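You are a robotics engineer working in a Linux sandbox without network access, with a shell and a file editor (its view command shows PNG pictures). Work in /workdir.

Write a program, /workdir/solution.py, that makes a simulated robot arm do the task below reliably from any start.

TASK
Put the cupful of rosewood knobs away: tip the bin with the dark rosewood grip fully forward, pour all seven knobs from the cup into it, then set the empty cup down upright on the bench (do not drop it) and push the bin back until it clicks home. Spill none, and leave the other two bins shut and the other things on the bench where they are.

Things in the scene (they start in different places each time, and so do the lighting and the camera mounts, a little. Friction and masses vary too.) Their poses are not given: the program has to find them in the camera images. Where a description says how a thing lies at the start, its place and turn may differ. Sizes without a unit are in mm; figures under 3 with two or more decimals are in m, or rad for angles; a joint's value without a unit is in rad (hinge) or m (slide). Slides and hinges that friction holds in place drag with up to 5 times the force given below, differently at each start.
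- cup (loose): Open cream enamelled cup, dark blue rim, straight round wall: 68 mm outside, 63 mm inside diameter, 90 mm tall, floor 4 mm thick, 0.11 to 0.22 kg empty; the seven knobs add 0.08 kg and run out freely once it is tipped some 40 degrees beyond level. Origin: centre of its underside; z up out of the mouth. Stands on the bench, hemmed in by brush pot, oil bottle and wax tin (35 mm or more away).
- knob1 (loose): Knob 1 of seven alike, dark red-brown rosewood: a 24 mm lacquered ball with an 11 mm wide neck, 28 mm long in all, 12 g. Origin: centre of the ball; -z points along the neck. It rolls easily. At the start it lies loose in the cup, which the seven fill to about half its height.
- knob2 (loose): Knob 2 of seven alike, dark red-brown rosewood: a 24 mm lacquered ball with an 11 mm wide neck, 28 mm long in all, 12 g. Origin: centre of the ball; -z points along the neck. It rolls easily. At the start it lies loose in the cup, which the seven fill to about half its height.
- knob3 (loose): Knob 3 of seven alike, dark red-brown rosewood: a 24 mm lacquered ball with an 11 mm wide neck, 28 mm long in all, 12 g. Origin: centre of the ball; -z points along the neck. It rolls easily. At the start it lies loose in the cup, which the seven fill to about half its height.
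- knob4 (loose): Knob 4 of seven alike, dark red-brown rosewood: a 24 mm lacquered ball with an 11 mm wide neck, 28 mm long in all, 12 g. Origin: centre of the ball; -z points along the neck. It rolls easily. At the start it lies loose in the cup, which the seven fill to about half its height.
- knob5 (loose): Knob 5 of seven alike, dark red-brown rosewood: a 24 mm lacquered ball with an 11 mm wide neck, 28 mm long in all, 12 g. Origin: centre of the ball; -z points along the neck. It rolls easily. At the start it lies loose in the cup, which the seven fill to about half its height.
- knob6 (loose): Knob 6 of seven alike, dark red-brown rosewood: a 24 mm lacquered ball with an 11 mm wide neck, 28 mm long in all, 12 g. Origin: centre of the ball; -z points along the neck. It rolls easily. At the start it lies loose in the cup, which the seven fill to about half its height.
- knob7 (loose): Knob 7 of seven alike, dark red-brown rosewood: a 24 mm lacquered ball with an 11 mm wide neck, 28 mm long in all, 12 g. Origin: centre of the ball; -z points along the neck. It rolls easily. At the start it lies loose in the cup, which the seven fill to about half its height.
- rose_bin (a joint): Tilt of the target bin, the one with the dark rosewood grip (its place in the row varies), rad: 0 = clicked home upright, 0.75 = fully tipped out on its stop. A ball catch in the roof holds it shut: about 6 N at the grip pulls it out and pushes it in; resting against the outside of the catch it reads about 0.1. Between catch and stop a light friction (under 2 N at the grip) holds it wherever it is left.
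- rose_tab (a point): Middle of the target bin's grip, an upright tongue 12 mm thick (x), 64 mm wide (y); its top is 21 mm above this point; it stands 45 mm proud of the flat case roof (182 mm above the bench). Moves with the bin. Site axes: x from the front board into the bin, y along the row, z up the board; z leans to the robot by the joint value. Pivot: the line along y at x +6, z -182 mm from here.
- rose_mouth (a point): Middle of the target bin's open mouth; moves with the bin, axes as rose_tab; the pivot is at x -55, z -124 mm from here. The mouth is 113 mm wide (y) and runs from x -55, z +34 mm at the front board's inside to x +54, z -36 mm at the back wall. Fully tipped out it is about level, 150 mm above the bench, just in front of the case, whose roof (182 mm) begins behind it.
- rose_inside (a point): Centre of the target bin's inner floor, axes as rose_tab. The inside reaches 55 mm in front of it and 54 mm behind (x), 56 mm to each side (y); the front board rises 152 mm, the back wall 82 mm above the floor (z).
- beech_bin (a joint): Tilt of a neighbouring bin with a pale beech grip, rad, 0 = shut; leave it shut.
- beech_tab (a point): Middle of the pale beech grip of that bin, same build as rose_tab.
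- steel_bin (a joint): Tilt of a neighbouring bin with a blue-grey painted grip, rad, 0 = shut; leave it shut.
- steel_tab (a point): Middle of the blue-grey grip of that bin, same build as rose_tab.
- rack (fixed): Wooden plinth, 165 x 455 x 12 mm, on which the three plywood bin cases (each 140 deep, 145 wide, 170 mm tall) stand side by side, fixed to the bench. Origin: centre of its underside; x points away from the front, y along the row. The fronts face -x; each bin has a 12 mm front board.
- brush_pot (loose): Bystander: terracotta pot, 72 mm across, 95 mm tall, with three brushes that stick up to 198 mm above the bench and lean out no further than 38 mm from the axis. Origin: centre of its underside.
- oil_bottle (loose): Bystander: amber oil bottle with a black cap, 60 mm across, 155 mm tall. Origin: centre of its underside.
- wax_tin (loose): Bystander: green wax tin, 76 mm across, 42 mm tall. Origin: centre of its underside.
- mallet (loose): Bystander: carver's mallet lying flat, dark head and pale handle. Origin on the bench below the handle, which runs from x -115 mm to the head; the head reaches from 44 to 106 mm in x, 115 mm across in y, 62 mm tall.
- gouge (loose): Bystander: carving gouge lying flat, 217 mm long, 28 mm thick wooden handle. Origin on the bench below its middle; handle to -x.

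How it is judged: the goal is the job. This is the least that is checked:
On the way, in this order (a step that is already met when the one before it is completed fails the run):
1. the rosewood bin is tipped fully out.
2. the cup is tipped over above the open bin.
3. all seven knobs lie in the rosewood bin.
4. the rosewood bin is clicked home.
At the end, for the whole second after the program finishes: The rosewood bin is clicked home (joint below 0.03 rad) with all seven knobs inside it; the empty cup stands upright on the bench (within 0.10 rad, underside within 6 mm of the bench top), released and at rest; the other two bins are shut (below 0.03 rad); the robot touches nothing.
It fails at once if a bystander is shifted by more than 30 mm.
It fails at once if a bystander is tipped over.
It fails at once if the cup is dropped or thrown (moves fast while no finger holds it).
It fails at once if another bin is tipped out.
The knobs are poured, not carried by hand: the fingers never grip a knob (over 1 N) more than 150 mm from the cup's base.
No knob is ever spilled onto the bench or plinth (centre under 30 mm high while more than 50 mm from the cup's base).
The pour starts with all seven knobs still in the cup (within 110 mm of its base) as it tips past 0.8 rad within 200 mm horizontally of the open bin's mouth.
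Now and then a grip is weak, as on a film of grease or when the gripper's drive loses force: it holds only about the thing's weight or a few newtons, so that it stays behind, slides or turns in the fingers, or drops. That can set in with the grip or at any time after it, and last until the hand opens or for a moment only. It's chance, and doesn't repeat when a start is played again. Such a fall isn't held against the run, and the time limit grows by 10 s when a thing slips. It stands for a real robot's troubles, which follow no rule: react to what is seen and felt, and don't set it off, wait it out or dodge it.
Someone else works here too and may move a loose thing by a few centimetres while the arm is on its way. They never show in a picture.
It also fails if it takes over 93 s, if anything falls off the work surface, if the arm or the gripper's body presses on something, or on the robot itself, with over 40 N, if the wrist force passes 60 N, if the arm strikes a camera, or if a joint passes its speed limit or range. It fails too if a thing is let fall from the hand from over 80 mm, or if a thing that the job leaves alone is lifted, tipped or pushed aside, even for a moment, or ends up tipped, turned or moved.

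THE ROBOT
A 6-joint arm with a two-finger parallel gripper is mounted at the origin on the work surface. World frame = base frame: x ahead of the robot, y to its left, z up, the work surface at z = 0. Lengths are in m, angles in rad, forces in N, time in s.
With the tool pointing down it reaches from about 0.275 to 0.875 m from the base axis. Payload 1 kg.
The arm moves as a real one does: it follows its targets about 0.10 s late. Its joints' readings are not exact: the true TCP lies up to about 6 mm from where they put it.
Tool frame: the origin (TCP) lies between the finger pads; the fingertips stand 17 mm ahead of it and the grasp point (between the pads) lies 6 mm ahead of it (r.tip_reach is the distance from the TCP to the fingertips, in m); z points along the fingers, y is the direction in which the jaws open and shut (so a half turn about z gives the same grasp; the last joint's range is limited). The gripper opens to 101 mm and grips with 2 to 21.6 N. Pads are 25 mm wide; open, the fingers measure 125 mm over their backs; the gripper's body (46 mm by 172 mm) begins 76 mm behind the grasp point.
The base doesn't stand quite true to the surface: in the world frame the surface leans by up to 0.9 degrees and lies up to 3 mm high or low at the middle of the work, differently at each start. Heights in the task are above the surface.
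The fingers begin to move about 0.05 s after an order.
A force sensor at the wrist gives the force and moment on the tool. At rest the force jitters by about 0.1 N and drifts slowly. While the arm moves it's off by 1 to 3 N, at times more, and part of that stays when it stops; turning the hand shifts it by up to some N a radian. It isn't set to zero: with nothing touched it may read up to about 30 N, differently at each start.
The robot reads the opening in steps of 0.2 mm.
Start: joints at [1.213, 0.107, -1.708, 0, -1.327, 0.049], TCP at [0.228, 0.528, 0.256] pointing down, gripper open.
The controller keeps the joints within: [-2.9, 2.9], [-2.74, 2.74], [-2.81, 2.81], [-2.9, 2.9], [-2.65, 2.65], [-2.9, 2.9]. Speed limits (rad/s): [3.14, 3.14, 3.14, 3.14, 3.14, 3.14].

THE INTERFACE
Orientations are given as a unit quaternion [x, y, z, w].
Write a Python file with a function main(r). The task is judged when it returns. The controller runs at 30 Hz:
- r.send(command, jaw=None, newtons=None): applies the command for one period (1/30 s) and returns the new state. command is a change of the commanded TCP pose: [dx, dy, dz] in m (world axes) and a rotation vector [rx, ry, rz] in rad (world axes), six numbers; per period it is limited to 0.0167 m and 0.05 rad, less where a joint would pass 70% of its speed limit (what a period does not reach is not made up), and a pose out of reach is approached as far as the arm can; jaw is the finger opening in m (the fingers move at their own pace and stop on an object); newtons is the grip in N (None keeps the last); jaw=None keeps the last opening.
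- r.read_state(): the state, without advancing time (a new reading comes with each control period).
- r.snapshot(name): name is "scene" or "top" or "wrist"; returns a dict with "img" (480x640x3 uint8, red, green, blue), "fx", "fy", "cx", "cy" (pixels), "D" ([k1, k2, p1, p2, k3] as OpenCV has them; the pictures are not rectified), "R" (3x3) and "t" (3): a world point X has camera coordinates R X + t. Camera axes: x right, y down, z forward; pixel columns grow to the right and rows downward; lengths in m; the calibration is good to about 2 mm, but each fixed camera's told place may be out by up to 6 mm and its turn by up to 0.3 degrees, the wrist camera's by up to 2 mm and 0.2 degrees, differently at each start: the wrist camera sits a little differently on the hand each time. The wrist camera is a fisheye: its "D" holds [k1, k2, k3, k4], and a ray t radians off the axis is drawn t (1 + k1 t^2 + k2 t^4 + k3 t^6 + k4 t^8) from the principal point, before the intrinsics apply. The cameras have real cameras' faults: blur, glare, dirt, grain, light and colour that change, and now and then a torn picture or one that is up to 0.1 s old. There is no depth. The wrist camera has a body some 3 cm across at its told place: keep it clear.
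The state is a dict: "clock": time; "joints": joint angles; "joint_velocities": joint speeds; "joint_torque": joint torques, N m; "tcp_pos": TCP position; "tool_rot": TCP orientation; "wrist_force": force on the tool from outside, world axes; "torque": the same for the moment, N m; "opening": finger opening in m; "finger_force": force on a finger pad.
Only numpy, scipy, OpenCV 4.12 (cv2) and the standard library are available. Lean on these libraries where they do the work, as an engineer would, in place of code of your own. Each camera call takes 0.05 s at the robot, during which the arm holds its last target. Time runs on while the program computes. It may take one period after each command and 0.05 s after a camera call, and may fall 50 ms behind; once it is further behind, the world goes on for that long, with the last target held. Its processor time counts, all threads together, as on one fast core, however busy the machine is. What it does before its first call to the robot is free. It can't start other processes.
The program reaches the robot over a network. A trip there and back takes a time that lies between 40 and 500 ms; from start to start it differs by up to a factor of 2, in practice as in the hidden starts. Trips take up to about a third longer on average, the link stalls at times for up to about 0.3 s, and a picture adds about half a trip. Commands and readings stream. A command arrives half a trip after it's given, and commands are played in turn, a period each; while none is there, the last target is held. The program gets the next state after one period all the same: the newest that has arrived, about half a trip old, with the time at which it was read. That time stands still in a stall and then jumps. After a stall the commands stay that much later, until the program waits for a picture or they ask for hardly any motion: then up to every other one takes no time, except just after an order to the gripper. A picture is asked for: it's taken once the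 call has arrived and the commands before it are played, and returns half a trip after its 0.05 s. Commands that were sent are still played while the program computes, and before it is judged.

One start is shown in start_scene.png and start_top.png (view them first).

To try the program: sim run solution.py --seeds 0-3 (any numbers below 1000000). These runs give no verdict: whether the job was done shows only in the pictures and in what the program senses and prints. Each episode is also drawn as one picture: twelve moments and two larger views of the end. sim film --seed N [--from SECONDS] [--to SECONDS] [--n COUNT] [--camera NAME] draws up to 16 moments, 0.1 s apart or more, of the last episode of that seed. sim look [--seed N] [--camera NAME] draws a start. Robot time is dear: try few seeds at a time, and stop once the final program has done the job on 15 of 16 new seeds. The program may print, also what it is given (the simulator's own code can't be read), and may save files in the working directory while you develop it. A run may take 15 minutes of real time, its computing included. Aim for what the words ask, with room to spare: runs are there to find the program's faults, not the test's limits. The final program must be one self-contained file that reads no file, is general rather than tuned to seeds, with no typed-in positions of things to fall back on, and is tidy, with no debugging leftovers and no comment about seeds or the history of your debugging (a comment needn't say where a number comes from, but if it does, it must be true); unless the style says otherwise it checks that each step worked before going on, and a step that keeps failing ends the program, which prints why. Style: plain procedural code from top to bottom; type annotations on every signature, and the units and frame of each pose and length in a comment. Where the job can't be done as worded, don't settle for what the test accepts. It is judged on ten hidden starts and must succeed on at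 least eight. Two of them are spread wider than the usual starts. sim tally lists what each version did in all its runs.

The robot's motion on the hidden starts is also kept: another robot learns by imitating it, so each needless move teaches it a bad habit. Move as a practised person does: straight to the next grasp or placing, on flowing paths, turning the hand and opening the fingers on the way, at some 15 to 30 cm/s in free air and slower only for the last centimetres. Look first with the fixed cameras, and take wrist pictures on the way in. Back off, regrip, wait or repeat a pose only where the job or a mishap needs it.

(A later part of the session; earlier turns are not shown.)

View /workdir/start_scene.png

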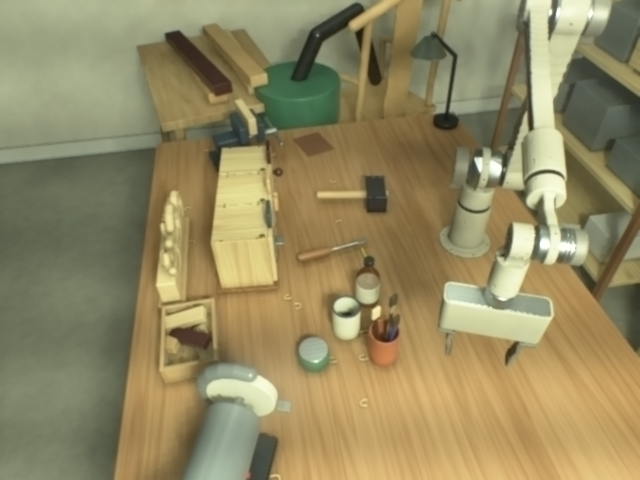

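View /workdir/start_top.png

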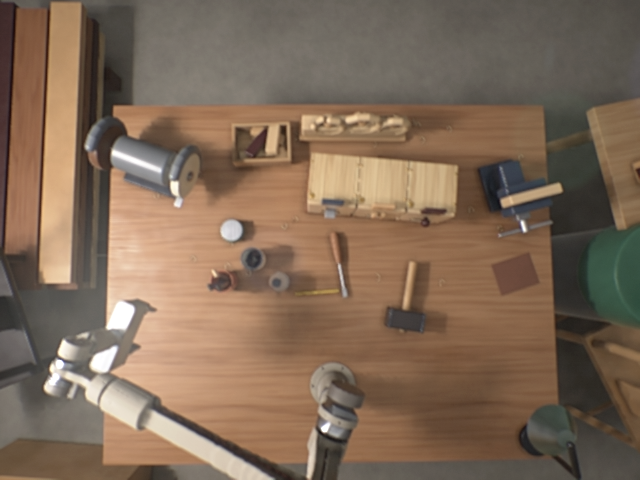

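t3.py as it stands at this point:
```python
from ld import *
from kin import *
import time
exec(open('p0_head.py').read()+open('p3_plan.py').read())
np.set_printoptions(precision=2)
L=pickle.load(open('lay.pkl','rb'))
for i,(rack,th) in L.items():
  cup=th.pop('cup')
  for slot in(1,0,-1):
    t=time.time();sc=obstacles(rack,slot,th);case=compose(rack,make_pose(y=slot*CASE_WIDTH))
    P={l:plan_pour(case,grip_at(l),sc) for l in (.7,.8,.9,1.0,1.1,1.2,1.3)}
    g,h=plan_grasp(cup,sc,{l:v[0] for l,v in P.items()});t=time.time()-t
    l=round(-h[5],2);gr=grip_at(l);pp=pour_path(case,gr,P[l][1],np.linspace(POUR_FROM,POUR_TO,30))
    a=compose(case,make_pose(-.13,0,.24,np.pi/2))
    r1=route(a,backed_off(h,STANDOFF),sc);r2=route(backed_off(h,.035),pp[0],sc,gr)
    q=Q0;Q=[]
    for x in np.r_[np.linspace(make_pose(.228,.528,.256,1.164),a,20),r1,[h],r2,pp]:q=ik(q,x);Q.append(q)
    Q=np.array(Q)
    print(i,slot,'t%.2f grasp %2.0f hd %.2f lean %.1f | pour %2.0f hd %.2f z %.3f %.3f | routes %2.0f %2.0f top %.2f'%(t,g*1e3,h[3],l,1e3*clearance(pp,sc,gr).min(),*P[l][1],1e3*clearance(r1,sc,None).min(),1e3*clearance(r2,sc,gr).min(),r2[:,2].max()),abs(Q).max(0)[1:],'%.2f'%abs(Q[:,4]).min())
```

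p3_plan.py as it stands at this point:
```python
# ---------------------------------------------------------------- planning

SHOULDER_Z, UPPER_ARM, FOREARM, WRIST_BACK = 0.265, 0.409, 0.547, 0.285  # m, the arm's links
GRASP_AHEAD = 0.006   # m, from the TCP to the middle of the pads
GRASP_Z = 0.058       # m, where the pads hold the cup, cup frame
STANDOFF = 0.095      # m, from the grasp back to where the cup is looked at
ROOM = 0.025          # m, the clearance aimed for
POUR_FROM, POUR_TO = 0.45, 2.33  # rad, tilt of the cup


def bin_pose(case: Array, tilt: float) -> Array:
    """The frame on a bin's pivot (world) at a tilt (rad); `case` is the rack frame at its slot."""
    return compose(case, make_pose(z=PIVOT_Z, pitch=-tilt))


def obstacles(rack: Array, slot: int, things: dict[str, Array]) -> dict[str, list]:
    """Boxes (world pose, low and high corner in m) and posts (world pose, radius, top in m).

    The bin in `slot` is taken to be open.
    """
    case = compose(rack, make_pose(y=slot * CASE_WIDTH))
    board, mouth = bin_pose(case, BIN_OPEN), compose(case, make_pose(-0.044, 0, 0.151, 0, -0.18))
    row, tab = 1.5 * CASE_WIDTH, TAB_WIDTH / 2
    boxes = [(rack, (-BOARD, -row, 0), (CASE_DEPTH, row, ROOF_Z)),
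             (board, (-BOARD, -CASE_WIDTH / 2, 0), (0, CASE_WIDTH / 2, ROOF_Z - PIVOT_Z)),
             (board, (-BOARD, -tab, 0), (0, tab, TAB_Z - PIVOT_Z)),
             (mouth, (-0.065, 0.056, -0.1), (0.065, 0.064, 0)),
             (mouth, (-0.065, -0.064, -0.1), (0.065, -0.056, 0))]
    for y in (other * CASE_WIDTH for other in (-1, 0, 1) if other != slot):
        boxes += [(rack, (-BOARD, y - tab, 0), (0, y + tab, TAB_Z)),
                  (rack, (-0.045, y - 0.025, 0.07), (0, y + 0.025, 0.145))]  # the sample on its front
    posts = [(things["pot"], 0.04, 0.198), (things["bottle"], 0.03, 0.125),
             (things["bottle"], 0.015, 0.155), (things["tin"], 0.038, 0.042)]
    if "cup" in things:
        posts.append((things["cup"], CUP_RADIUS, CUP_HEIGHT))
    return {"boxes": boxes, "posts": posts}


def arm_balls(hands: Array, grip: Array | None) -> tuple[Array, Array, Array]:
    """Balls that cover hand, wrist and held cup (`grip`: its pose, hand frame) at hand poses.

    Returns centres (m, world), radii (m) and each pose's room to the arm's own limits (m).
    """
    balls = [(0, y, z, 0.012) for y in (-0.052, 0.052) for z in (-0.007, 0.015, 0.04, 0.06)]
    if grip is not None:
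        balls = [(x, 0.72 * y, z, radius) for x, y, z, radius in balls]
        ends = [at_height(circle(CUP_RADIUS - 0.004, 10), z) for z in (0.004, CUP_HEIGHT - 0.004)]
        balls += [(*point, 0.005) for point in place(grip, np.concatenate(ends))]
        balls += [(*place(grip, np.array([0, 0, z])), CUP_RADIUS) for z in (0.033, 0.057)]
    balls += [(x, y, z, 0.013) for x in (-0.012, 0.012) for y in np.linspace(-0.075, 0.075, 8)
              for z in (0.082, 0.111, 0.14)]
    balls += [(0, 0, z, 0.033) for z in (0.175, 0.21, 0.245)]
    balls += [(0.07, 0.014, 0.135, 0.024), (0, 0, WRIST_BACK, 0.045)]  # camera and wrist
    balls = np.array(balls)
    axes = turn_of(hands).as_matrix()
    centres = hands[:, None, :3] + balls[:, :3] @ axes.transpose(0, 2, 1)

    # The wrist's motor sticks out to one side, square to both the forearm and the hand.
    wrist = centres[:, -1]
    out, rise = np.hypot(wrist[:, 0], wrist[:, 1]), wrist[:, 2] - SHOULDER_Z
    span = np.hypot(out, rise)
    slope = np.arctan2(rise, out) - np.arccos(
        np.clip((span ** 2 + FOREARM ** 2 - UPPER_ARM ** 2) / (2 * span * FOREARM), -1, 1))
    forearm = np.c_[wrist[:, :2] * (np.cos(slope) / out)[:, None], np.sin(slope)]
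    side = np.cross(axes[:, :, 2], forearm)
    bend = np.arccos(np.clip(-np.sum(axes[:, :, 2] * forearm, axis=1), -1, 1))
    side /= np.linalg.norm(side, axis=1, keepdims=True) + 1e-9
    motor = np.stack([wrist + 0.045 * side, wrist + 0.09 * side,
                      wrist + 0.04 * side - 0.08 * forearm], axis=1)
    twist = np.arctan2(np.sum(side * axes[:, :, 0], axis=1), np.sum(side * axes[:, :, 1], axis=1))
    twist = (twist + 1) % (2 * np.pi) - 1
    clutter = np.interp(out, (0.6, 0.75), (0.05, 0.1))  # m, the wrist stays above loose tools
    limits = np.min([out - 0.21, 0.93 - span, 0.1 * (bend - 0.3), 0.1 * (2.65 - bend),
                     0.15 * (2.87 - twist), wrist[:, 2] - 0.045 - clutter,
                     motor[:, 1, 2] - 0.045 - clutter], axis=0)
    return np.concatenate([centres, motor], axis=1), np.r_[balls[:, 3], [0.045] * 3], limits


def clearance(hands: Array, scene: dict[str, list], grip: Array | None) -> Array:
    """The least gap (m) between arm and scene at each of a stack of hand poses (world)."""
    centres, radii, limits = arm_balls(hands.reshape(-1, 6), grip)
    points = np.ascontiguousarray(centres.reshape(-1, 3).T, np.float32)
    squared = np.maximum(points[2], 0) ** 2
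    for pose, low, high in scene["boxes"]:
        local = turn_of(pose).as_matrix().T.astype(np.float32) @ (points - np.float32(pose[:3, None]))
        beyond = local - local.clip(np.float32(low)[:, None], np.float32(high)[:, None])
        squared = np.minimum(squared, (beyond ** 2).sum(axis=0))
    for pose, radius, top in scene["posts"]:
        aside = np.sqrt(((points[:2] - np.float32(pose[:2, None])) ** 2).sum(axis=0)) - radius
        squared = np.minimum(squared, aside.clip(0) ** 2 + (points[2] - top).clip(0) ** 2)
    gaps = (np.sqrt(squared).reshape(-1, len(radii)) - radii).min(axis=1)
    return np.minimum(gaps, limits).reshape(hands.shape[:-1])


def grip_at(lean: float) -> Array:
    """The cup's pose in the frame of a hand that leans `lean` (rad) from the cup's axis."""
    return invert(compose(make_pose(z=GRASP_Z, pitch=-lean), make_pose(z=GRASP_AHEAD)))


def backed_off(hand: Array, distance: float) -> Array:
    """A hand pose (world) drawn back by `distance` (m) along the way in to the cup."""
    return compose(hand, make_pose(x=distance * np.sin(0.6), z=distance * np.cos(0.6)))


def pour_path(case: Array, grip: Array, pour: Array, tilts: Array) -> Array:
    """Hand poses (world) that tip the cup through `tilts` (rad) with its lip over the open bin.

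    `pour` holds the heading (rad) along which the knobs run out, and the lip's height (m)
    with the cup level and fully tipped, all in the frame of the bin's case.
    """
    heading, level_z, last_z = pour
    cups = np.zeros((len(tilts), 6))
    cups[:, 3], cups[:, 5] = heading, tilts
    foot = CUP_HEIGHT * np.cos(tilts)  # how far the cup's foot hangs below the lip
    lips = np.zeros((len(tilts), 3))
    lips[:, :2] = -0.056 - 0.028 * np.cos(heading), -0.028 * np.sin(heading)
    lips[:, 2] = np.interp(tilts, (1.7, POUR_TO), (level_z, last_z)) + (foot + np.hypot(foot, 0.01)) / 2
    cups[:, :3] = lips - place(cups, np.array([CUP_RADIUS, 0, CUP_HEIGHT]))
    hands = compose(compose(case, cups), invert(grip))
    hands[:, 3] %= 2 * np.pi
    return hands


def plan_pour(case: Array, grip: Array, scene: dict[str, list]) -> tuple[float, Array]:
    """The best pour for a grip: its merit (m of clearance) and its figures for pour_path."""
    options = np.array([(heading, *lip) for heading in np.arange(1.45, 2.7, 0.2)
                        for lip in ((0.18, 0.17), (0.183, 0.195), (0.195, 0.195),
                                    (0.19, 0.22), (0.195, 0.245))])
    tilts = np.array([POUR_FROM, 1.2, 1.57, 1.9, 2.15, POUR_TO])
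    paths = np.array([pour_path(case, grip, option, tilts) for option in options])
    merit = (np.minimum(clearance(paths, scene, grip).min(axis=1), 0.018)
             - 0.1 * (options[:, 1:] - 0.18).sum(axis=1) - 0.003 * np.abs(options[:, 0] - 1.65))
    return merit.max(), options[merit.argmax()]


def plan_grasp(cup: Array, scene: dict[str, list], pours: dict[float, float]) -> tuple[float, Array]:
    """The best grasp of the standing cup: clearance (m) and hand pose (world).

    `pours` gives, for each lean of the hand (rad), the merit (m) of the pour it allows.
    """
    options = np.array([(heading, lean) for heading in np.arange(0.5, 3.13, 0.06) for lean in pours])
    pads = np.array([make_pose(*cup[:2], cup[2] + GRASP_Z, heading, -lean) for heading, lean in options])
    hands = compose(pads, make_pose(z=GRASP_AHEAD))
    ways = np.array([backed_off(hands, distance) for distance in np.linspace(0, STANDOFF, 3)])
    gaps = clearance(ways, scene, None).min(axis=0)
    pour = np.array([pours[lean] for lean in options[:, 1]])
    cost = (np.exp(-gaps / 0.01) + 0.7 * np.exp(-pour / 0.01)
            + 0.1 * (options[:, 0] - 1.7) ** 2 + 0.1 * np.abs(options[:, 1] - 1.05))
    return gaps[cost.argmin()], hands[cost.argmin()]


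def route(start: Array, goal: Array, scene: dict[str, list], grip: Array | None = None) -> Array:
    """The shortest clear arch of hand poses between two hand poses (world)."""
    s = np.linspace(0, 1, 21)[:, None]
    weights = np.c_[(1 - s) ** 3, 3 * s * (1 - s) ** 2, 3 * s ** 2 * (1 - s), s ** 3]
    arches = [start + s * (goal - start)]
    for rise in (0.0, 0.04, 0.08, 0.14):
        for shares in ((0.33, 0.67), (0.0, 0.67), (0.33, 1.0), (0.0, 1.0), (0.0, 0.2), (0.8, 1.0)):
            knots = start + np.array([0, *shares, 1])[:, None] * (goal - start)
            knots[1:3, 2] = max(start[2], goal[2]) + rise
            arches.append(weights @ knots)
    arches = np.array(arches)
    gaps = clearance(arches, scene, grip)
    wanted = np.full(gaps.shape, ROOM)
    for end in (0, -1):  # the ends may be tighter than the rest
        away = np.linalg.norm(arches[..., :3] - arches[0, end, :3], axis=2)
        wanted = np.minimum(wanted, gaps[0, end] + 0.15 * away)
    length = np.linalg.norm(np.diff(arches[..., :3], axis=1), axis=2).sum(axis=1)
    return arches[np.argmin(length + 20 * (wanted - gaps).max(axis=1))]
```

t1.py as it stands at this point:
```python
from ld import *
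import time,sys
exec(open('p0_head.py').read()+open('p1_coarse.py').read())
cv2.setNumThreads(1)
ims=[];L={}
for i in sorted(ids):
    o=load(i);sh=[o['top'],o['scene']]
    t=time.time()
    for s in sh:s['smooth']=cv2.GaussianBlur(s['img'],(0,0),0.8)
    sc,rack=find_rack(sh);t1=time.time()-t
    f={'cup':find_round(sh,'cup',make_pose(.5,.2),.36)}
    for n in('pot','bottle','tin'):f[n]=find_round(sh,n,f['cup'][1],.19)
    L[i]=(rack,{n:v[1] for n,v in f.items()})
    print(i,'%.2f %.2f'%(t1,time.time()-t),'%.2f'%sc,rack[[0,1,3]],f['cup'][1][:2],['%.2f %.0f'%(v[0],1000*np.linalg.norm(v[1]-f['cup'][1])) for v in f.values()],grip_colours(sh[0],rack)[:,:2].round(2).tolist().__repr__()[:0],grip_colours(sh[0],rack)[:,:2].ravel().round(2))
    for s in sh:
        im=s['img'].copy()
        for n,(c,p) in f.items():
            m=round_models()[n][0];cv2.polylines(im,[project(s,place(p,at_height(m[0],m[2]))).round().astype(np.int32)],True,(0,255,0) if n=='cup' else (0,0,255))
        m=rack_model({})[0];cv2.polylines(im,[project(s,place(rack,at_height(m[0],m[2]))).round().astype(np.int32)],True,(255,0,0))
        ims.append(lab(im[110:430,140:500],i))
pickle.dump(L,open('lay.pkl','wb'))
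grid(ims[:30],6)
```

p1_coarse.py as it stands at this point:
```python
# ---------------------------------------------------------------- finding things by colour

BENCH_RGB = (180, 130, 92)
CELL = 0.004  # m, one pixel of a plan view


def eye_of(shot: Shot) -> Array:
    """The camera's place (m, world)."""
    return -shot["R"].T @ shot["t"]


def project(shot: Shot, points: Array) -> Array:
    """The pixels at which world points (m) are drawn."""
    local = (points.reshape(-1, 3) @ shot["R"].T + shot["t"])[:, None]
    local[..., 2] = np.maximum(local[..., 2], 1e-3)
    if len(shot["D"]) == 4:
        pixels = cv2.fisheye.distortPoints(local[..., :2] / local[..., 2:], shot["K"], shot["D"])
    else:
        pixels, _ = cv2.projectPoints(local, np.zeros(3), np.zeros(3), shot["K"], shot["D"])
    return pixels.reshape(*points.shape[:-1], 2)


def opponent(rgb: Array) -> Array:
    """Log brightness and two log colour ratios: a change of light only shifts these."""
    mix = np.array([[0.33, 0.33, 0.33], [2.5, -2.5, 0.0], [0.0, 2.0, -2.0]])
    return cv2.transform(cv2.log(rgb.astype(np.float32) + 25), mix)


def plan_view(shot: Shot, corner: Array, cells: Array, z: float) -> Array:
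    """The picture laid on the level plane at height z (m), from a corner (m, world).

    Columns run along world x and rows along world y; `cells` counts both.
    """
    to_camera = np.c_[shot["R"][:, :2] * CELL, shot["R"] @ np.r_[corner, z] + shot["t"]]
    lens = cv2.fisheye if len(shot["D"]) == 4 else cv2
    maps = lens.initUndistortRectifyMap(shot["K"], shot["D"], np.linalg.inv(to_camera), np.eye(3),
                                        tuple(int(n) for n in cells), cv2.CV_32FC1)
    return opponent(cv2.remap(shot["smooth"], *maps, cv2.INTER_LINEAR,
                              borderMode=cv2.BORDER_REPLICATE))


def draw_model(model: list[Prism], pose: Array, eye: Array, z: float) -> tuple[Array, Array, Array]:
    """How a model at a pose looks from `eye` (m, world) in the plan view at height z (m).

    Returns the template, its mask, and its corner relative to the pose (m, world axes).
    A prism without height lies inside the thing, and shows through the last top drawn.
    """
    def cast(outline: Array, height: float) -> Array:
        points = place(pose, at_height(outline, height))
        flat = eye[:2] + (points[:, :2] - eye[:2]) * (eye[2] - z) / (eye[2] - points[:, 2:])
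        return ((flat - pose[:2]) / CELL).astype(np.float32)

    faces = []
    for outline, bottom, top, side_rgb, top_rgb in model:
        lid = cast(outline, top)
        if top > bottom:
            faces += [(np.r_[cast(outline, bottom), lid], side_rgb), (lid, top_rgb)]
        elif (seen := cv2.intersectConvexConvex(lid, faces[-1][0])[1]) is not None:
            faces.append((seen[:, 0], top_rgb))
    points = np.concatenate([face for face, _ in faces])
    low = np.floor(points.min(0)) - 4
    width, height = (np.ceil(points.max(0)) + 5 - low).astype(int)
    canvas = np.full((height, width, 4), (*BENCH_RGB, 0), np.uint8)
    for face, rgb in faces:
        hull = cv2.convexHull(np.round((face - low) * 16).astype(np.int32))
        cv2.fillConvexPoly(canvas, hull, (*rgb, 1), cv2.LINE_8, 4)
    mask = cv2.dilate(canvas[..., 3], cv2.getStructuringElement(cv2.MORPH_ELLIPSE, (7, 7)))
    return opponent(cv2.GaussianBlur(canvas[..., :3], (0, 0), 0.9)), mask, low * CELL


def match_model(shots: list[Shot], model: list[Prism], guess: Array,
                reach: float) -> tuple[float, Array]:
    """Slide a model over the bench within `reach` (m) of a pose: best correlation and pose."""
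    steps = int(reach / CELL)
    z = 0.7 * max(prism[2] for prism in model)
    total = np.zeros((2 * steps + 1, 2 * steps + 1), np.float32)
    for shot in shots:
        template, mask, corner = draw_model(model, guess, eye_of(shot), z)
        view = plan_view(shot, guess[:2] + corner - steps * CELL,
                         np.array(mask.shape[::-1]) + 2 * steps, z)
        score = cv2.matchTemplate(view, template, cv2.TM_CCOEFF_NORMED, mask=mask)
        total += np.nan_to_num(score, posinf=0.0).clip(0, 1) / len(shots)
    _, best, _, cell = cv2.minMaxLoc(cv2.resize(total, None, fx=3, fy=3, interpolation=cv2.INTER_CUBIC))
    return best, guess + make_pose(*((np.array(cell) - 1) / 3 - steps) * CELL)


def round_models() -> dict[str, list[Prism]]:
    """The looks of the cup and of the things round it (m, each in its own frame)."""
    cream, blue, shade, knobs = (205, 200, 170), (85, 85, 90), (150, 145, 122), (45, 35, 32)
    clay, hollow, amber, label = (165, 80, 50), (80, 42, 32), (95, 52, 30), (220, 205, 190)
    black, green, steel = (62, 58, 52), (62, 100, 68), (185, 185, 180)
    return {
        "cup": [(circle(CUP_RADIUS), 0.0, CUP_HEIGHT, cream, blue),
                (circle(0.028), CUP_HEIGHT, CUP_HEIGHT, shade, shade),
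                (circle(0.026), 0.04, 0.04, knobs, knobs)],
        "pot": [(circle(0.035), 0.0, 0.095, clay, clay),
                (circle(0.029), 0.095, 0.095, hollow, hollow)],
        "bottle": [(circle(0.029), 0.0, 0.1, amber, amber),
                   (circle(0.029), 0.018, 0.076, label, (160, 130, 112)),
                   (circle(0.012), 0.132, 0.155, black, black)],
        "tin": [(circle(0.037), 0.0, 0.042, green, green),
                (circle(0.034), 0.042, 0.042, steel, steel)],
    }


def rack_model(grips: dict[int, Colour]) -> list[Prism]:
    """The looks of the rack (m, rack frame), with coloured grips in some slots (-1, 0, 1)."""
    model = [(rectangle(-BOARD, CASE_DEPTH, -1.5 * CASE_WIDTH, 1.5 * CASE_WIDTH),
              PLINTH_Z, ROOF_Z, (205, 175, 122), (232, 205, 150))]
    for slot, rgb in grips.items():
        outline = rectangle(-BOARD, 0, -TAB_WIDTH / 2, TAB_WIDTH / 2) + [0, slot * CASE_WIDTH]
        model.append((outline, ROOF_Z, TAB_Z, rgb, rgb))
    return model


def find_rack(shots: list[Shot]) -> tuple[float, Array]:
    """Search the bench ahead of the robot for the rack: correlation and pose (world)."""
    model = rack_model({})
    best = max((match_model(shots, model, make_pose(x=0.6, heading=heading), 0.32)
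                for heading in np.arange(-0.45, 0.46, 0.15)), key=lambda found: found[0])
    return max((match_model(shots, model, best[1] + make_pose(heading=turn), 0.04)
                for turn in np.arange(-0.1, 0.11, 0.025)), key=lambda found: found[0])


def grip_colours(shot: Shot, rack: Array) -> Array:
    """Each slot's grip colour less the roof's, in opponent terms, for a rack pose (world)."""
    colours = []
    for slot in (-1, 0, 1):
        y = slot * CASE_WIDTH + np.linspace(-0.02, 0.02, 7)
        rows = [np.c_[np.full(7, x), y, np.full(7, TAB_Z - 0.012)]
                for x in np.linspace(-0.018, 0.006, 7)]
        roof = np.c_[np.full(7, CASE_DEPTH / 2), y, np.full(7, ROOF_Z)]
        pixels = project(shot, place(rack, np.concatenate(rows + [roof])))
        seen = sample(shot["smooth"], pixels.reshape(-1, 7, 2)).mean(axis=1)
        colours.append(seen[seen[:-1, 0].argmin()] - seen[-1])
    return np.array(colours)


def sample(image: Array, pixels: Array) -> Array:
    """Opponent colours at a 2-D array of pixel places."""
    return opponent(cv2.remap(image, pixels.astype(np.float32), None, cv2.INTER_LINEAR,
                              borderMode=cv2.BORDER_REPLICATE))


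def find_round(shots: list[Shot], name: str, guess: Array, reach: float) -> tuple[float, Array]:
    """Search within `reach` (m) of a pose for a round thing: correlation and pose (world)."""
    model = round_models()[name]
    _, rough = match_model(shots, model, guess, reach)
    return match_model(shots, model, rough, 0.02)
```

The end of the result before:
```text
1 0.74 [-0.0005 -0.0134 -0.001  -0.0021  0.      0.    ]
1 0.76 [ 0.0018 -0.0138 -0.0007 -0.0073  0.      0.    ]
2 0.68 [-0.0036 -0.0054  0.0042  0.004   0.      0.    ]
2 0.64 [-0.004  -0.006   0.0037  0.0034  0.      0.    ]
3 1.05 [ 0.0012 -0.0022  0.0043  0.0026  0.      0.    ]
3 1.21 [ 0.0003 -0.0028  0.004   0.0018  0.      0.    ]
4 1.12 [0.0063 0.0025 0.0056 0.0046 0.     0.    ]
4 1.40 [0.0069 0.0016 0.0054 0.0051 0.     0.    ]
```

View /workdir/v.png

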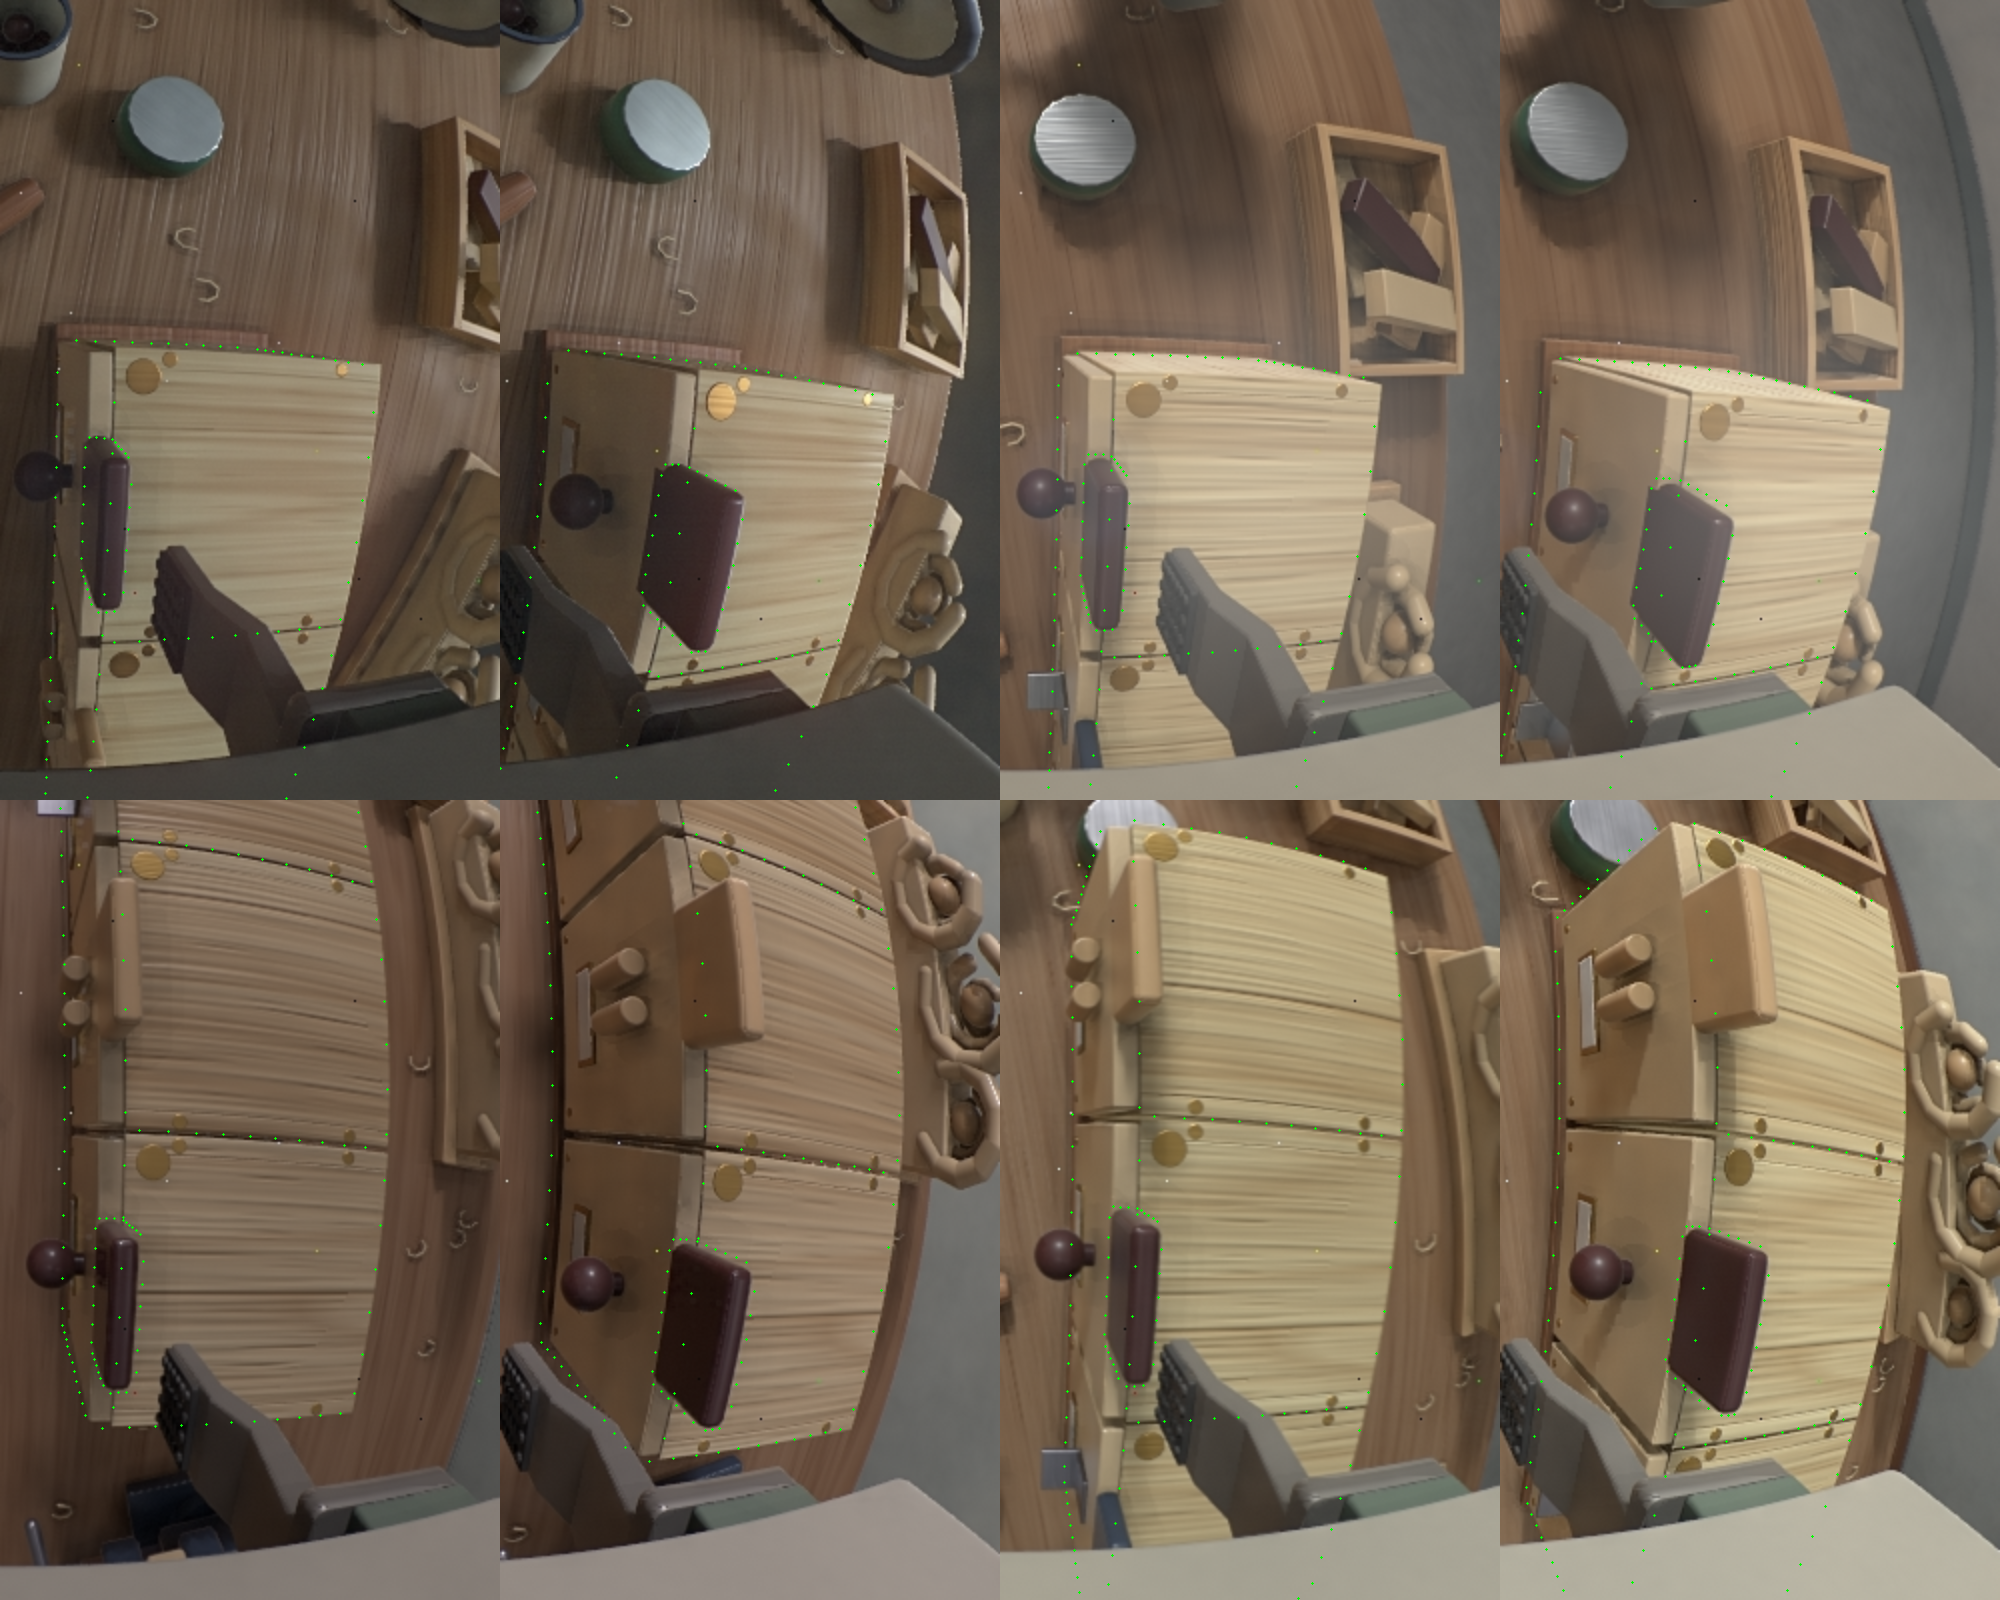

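```bash
cd /workdir; python3 - <<'E'
s=open('p3_plan.py').read()
def rep(a,b):
    global s
    assert a in s,a
    s=s.replace(a,b)
rep("def plan_grasp(cup: Array, scene: dict[str, list], pours: dict[float, float]) -> tuple[float, Array]:","def plan_grasp(cup: Array, scene: dict[str, list], pours: dict[float, float],\n               earlier: Array | None) -> tuple[float, Array]:")
rep("""pour it allows.
""","""pour it allows.
    An `earlier` grasp (world) keeps its angles unless others are clearly better.
""")
rep("""    return gaps[cost.argmin()]""","""    if earlier is not None:
        cost += 0.1 * (np.abs(hands[:, 3:] - earlier[3:]).sum(axis=1) / 0.06) ** 0.5
    return gaps[cost.argmin()]""")
rep("""    hands = compose(compose(case, cups), invert(grip))
    hands[:, 3] %= 2 * np.pi
    return hands
""","""    return compose(compose(case, cups), invert(grip))
""")
rep("def route(",'''def plan_set_down(home: Array, grip: Array, scene: dict[str, list]) -> Array:
    """The hand pose (world) that stands the cup at or close to its old pose (world)."""
    shifts = np.r_[np.zeros((1, 2)), circle(0.01, 8), circle(0.02, 12)]
    hands = compose(home + np.pad(shifts, ((0, 0), (0, 4))), invert(grip))
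    ways = np.array([backed_off(hands, distance) for distance in np.linspace(0, STANDOFF, 3)])
    gaps = np.minimum(clearance(ways, scene, None).min(axis=0),
                      clearance(hands + ROOM * UP, scene, grip))
    return hands[np.argmax(np.minimum(gaps, 0.02) - 0.3 * np.linalg.norm(shifts, axis=1))]


def route(''')
open('p3_plan.py','w').write(s)
s=open('p1_coarse.py').read()
a=s.index("def rack_model");b=s.index("def find_rack")
s=s[:a]+s[b:]
rep("    model = rack_model({})\n","""    model = [(rectangle(-BOARD, CASE_DEPTH, -1.5 * CASE_WIDTH, 1.5 * CASE_WIDTH),
              PLINTH_Z, ROOF_Z, (205, 175, 122), (232, 205, 150))]
""")
open('p1_coarse.py','w').write(s)
E
cat > p5_job.py <<'E'
# ---------------------------------------------------------------- the bin

TRIES = 3
JAW_OPEN, JAW_FORK, JAW_SHUT = 0.101, 0.07, 0.04  # m: round the cup, round a bin's grip, gripping
GRIP_FORCE = 21.6                                 # N


def survey(job: Job) -> None:
    """Find the rack, the cup and the things round the cup with the fixed cameras."""
    for _ in range(TRIES):
        shots = [look(job, "top"), look(job, "scene")]
        rack_score, job["rack"] = find_rack(shots)
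        cup_score, job["cup"] = find_round(shots, "cup", make_pose(x=0.5, y=0.15), 0.44)
        found = {name: find_round(shots, name, job["cup"], 0.19) for name in ("pot", "bottle", "tin")}
        if min(rack_score, cup_score, *(score for score, _ in found.values())) > 0.3:
            job["things"] = {name: pose for name, (_, pose) in found.items()}
            colours = grip_colours(shots[0], job["rack"])
            job["slots"] = np.argsort(colours[:, 0] - colours[:, 1]) - 1  # darkest and reddest first
            return
    raise RuntimeError("the fixed cameras do not show the rack, the cup and its neighbours")


def over_case(case: Array, x: float, z: float) -> Array:
    """The upright hand's pose (world), jaws across the bin's grip, at x, z (m, case frame)."""
    return compose(case, make_pose(x=x, z=z, heading=np.pi / 2))


def fork_path(case: Array, contact: tuple[float, float], offset: tuple[float, float],
              tilts: Array) -> Array:
    """Hand poses (world) that follow a point of the bin (x, z in m, bin frame) through tilts (rad).

    `offset` (x, z in m, case frame) leads from that point to the TCP.
    """
    points = (complex(*contact) * np.exp(1j * tilts) + complex(*offset) + 1j * PIVOT_Z)
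    return np.array([over_case(case, point.real, point.imag) for point in points])


def pressed(job: Job, newtons: float) -> Callable[[State], bool]:
    """A test of whether the wrist force has changed by more than this (N) from now."""
    before = job["state"]["wrist_force"]
    return lambda state: np.linalg.norm(state["wrist_force"] - before) > newtons


def find_rose_bin(job: Job) -> None:
    """Go above the rosewood grip; make sure of its colour and measure the rack from there."""
    for slot in job["slots"]:
        above = over_case(compose(job["rack"], make_pose(y=slot * CASE_WIDTH)), -0.035, 0.305)
        scene = obstacles(job["rack"], slot, job["things"])
        move(job, [(route(job["hand"], above, scene), FAST)], jaw=JAW_FORK)
        for _ in range(TRIES):
            shot = look(job, "wrist")
            score, rack = measure_rack(shot, job["rack"], slot)
            brightness, redness, _ = grip_colours(shot, rack)[slot + 1]
            print("rack", slot, score, (rack - job["rack"]).round(4), brightness, redness)  #D
            if score > 0.4 and brightness < -0.35 and redness > -0.15:
                job["rack"], job["slot"] = rack, slot
                job["case"] = compose(rack, make_pose(y=slot * CASE_WIDTH))
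                return
    raise RuntimeError("no bin shows a rosewood grip")


def bin_tilt(job: Job) -> float:
    """The rosewood bin's tilt (rad) as the wrist camera shows it."""
    for _ in range(TRIES):
        score, tilt = measure_tilt(look(job, "wrist"), job["case"])
        print("tilt", job["state"]["clock"], score, tilt)  #D
        if score > 0.15:
            return tilt
    raise RuntimeError("the rosewood grip is not to be seen")


def open_bin(job: Job) -> None:
    """Hook the far fingertip behind the grip and draw the bin out on to its stop.

    The hand stays upright, as the arm has no room to lean back with a bin that is near.
    """
    contact, offset = (0.0, 0.18), (-JAW_FORK / 2, job["robot"].tip_reach)
    tilt = 0.0
    for attempt in range(TRIES):
        def arc(first: float, last: float) -> Array:
            return fork_path(job["case"], contact, offset, np.linspace(first, last, 12))

        behind = arc(tilt - 0.06, tilt)[0]
        slow_from = max(tilt, BIN_OPEN - 0.04)
        move(job, [(behind + 0.04 * UP, FAST), (behind, NEAR), (behind, TOUCH),
                   (arc(tilt - 0.06, min(tilt + 0.08, slow_from)), 2 * TOUCH),
                   (arc(min(tilt + 0.08, slow_from), slow_from), 1.4 * NEAR),
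                   (arc(slow_from, BIN_OPEN + 0.015 * (attempt + 1)), TOUCH)], until=pressed(job, 24))
        tilt = bin_tilt(job)
        if tilt > BIN_OPEN - 0.03:
            return
    raise RuntimeError(f"the bin opens only to {tilt:.2f} rad")


def close_bin(job: Job, leave: list[Leg]) -> None:
    """Go on from the legs `leave` to the bin, push it home with the near finger and rise clear."""
    contact, offset = (-BOARD, TAB_Z - PIVOT_Z), (JAW_FORK / 2, 0.0)
    scene = obstacles(job["rack"], job["slot"], {**job["things"], "cup": job["cup"]})
    tilt = BIN_OPEN
    for attempt in range(TRIES):
        def arc(first: float, last: float) -> Array:
            return fork_path(job["case"], contact, offset, np.linspace(first, last, 12))

        before = fork_path(job["case"], contact, (JAW_FORK / 2 - 0.015, 0.0), np.array([tilt]))[0]
        if attempt == 0:
            leave = leave + [(route(leave[-1][0], before + 0.045 * UP, scene), FAST)]
        slow_from = min(tilt, 0.14)
        move(job, leave + [(before, NEAR), (arc(tilt, tilt), 2 * TOUCH), (arc(tilt, slow_from), 1.2 * NEAR),
                           (arc(slow_from, 0.03), 2 * TOUCH),
                           (arc(0.03, -0.01 * (attempt + 1)), TOUCH)], until=pressed(job, 26))
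        tilt, leave = bin_tilt(job), []
        if tilt < 0.02:
            move(job, [(over_case(job["case"], 0.0, 0.31), FAST)])
            return
    raise RuntimeError(f"the bin stays open by {tilt:.2f} rad")


# ---------------------------------------------------------------- the cup

def look_round_cup(job: Job) -> tuple[Shot, dict[str, list]]:
    """Look whether the cup's neighbours have been moved: the wrist picture and the obstacles."""
    shots = [look(job, "scene"), look(job, "wrist")]
    for name, pose in job["things"].items():
        score, found = find_round(shots, name, pose, 0.05)
        print("  ", name, round(score, 2), (found - pose)[:2].round(3))  #D
        if score > 0.48:
            job["things"][name] = found
    return shots[1], obstacles(job["rack"], job["slot"], job["things"])


def reach_cup(job: Job, leave: list[Leg]) -> bool:
    """Go on from the legs `leave` and put the open fingers round the cup. False if it got away."""
    scene = obstacles(job["rack"], job["slot"], job["things"])
    pours = {lean: plan_pour(job["case"], grip_at(lean), scene)[0] for lean in np.arange(0.7, 1.25, 0.1)}
    _, grasp = plan_grasp(job["cup"], scene, pours, None)
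    start = leave[-1][0] if leave else job["hand"]
    move(job, leave + [(route(start, backed_off(grasp, STANDOFF), scene), FAST)], jaw=JAW_OPEN)
    shot, scene = look_round_cup(job)
    score, cup = measure_cup(shot, job["cup"])
    print("cup", job["state"]["clock"], score, (cup - job["cup"]).round(4))  #D
    if score < RIM_SEEN:
        return False
    job["cup"] = cup
    gap, grasp = plan_grasp(cup, scene, pours, grasp)
    print("grasp", gap, grasp.round(3))  #D
    if gap < 0.002:
        raise RuntimeError("there is no room for the hand round the cup")
    if not move(job, [(route(job["hand"], backed_off(grasp, STANDOFF - 0.015), scene), FAST),
                      (grasp, NEAR)], until=pressed(job, 10)):
        return False
    score, cup = measure_cup(look(job, "wrist"), cup)
    print("cup", score, (cup - job["cup"]).round(4))  #D
    if score < RIM_SEEN:
        return False
    shift, job["cup"] = np.linalg.norm((cup - job["cup"])[:2]), make_pose(*cup[:3], heading=grasp[3])
    return shift < 0.006


def set_jaws(job: Job, opening: float) -> None:
    """Open or close the fingers (m) and wait until they have come to rest."""
    job["state"] = job["robot"].send(np.zeros(6), jaw=opening, newtons=GRIP_FORCE)
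    readings = [job["state"]]
    for _ in range(45):
        hold(job, PERIOD)
        if job["state"]["clock"] > readings[-1]["clock"]:
            readings.append(job["state"])
        gaps = [state["opening"] for state in readings]
        if abs(gaps[-1] - opening) < 0.004 or (abs(gaps[-1] - gaps[0]) > 0.005 and np.ptp(gaps[-3:]) < 0.0005):
            return


def grip_failing(state: State) -> bool:
    """Whether the fingers have lost the cup or most of their force."""
    return state["opening"] < 2 * CUP_RADIUS - 0.008 or state["finger_force"] < 0.4 * GRIP_FORCE


def cup_slipped(job: Job, shot: Shot) -> bool:
    """Whether a wrist picture shows the cup moved in the fingers; if so, note how it now lies."""
    score, grip = measure_grip(shot, job["grip"])
    rim = np.array([0, 0, CUP_HEIGHT])
    shift = np.linalg.norm(place(grip, rim) - place(job["grip"], rim))
    print("grip", job["state"]["clock"], round(score, 2), round(shift, 4), (grip - job["grip"]).round(3), job["state"]["opening"], job["state"]["finger_force"])  #D
    if shift < 0.005:
        return False
    job["grip"] = grip
    return True


def main(r: Any) -> None:
    job = {"robot": r, "state": r.read_state()}
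    survey(job)
    find_rose_bin(job)
    open_bin(job)
    assert reach_cup(job, [(job["hand"] + 0.05 * UP, FAST)])
    job["grip"] = compose(invert(job["hand"]), job["cup"]) * [1, 0, 1, 0, 0, 1]
    set_jaws(job, JAW_SHUT)
    move(job, [(backed_off(job["hand"], 0.03), NEAR)])
    assert not cup_slipped(job, look(job, "wrist"))
    scene = obstacles(job["rack"], job["slot"], job["things"])
    _, pour = plan_pour(job["case"], job["grip"], scene)
    print("pour", _, pour)
    p = lambda a, b: pour_path(job["case"], job["grip"], pour, np.linspace(a, b, 20))
    assert move(job, [(route(job["hand"], p(POUR_FROM, 1)[0], scene, job["grip"]), FAST)], until=grip_failing)
    assert not cup_slipped(job, look(job, "wrist"))
    assert move(job, [(p(POUR_FROM, 1.35), FAST), (p(1.35, POUR_TO), 0.13)], until=grip_failing)
    hold(job, 0.3)
    assert not cup_slipped(job, look(job, "wrist"))
    down = plan_set_down(job["cup"], job["grip"], scene)
    back = p(POUR_TO, 1.0)
    assert move(job, [(back, FAST), (route(back[-1], backed_off(down, 0.06), scene, job["grip"]), FAST)], until=grip_failing)
    shot, scene = look_round_cup(job)
    cup_slipped(job, shot)
    down = plan_set_down(job["cup"], job["grip"], scene)
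    print("down", move(job, [(down + 0.005 * UP, NEAR), (down - 0.002 * UP, TOUCH)], until=pressed(job, 6)))
    set_jaws(job, JAW_OPEN)
    print("stands", measure_cup(look(job, "wrist"), job["cup"]), job["cup"])
    move(job, [(backed_off(down, STANDOFF), FAST)])
    job["robot"].send(np.zeros(6), jaw=JAW_FORK)
    close_bin(job, [(backed_off(down, STANDOFF), FAST)])
E
cat > mk.sh <<'E'
cat p0_head.py p1_coarse.py p2_fine.py p3_plan.py p4_move.py p5_job.py > all.py; cat all.py rec.py > dev.py; grep -v '#D$' all.py > solution.py
E
sh mk.sh; sim run dev.py --seeds 4-5 | tee snap3.log
```

```text
seed 4: ran (11.17 s, 0.93 s of it while the program computed)
  peaks (forces smoothed over 0.04 s; joint_speed as a share of its limit): {'wrist_N': 10.87, 'joint_speed': 0.5}
  printed:
    rack 0 1.1076633930206299 [0.0049 0.0011 0.0054 0.004  0.     0.    ] -0.7668133 0.37696433
    tilt 7.4083 0.28965166 0.745
       pot 0.6 [0.008 0.004]
       bottle 0.49 [ 0.001 -0.001]
       tin 0.58 [0.009 0.004]
    cup 9.7583 0.6532773971557617 [0.0112 0.0016 0.0035 0.     0.     0.    ]
    Traceback (most recent call last):
      File "/workdir/dev.py", line 881, in main
        try: _main(W())
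             ~~~~~^^^^^
      File "/workdir/dev.py", line 842, in main
        assert reach_cup(job, [(job["hand"] + 0.05 * UP, FAST)])
               ~~~~~~~~~^^^^^^^^^^^^^^^^^^^^^^^^^^^^^^^^^^^^^^^^
      File "/workdir/dev.py", line 789, in reach_cup
        if score < RIM_SEEN:
                   ^^^^^^^^
    NameError: name 'RIM_SEEN' is not defined
    
    ID 263349
seed 5: ran (12.21 s, 0.83 s of it while the program computed)
  peaks (forces smoothed over 0.04 s; joint_speed as a share of its limit): {'wrist_N': 10.28, 'joint_speed': 0.24}
  printed:
    rack -1 1.2423056364059448 [ 0.0014  0.0023  0.0022 -0.0224  0.      0.    ] -0.9828527 0.27685416
    tilt 7.8333 0.3329657 0.745
       pot 0.51 [-0.001  0.003]
       bottle 0.69 [-0.001  0.   ]
       tin 0.44 [-0.004 -0.004]
    cup 10.8083 0.664833664894104 [-0.0014  0.0056  0.0038  0.      0.      0.    ]
    Traceback (most recent call last):
      File "/workdir/dev.py", line 881, in main
        try: _main(W())
             ~~~~~^^^^^
      File "/workdir/dev.py", line 842, in main
        assert reach_cup(job, [(job["hand"] + 0.05 * UP, FAST)])
               ~~~~~~~~~^^^^^^^^^^^^^^^^^^^^^^^^^^^^^^^^^^^^^^^^
      File "/workdir/dev.py", line 789, in reach_cup
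        if score < RIM_SEEN:
                   ^^^^^^^^
    NameError: name 'RIM_SEEN' is not defined
    
    ID 621ff0
seed 4 drawn, picture: /workdir/pics/film_31_4.png
seed 5 drawn, picture: /workdir/pics/film_31_5.png
2 run
```

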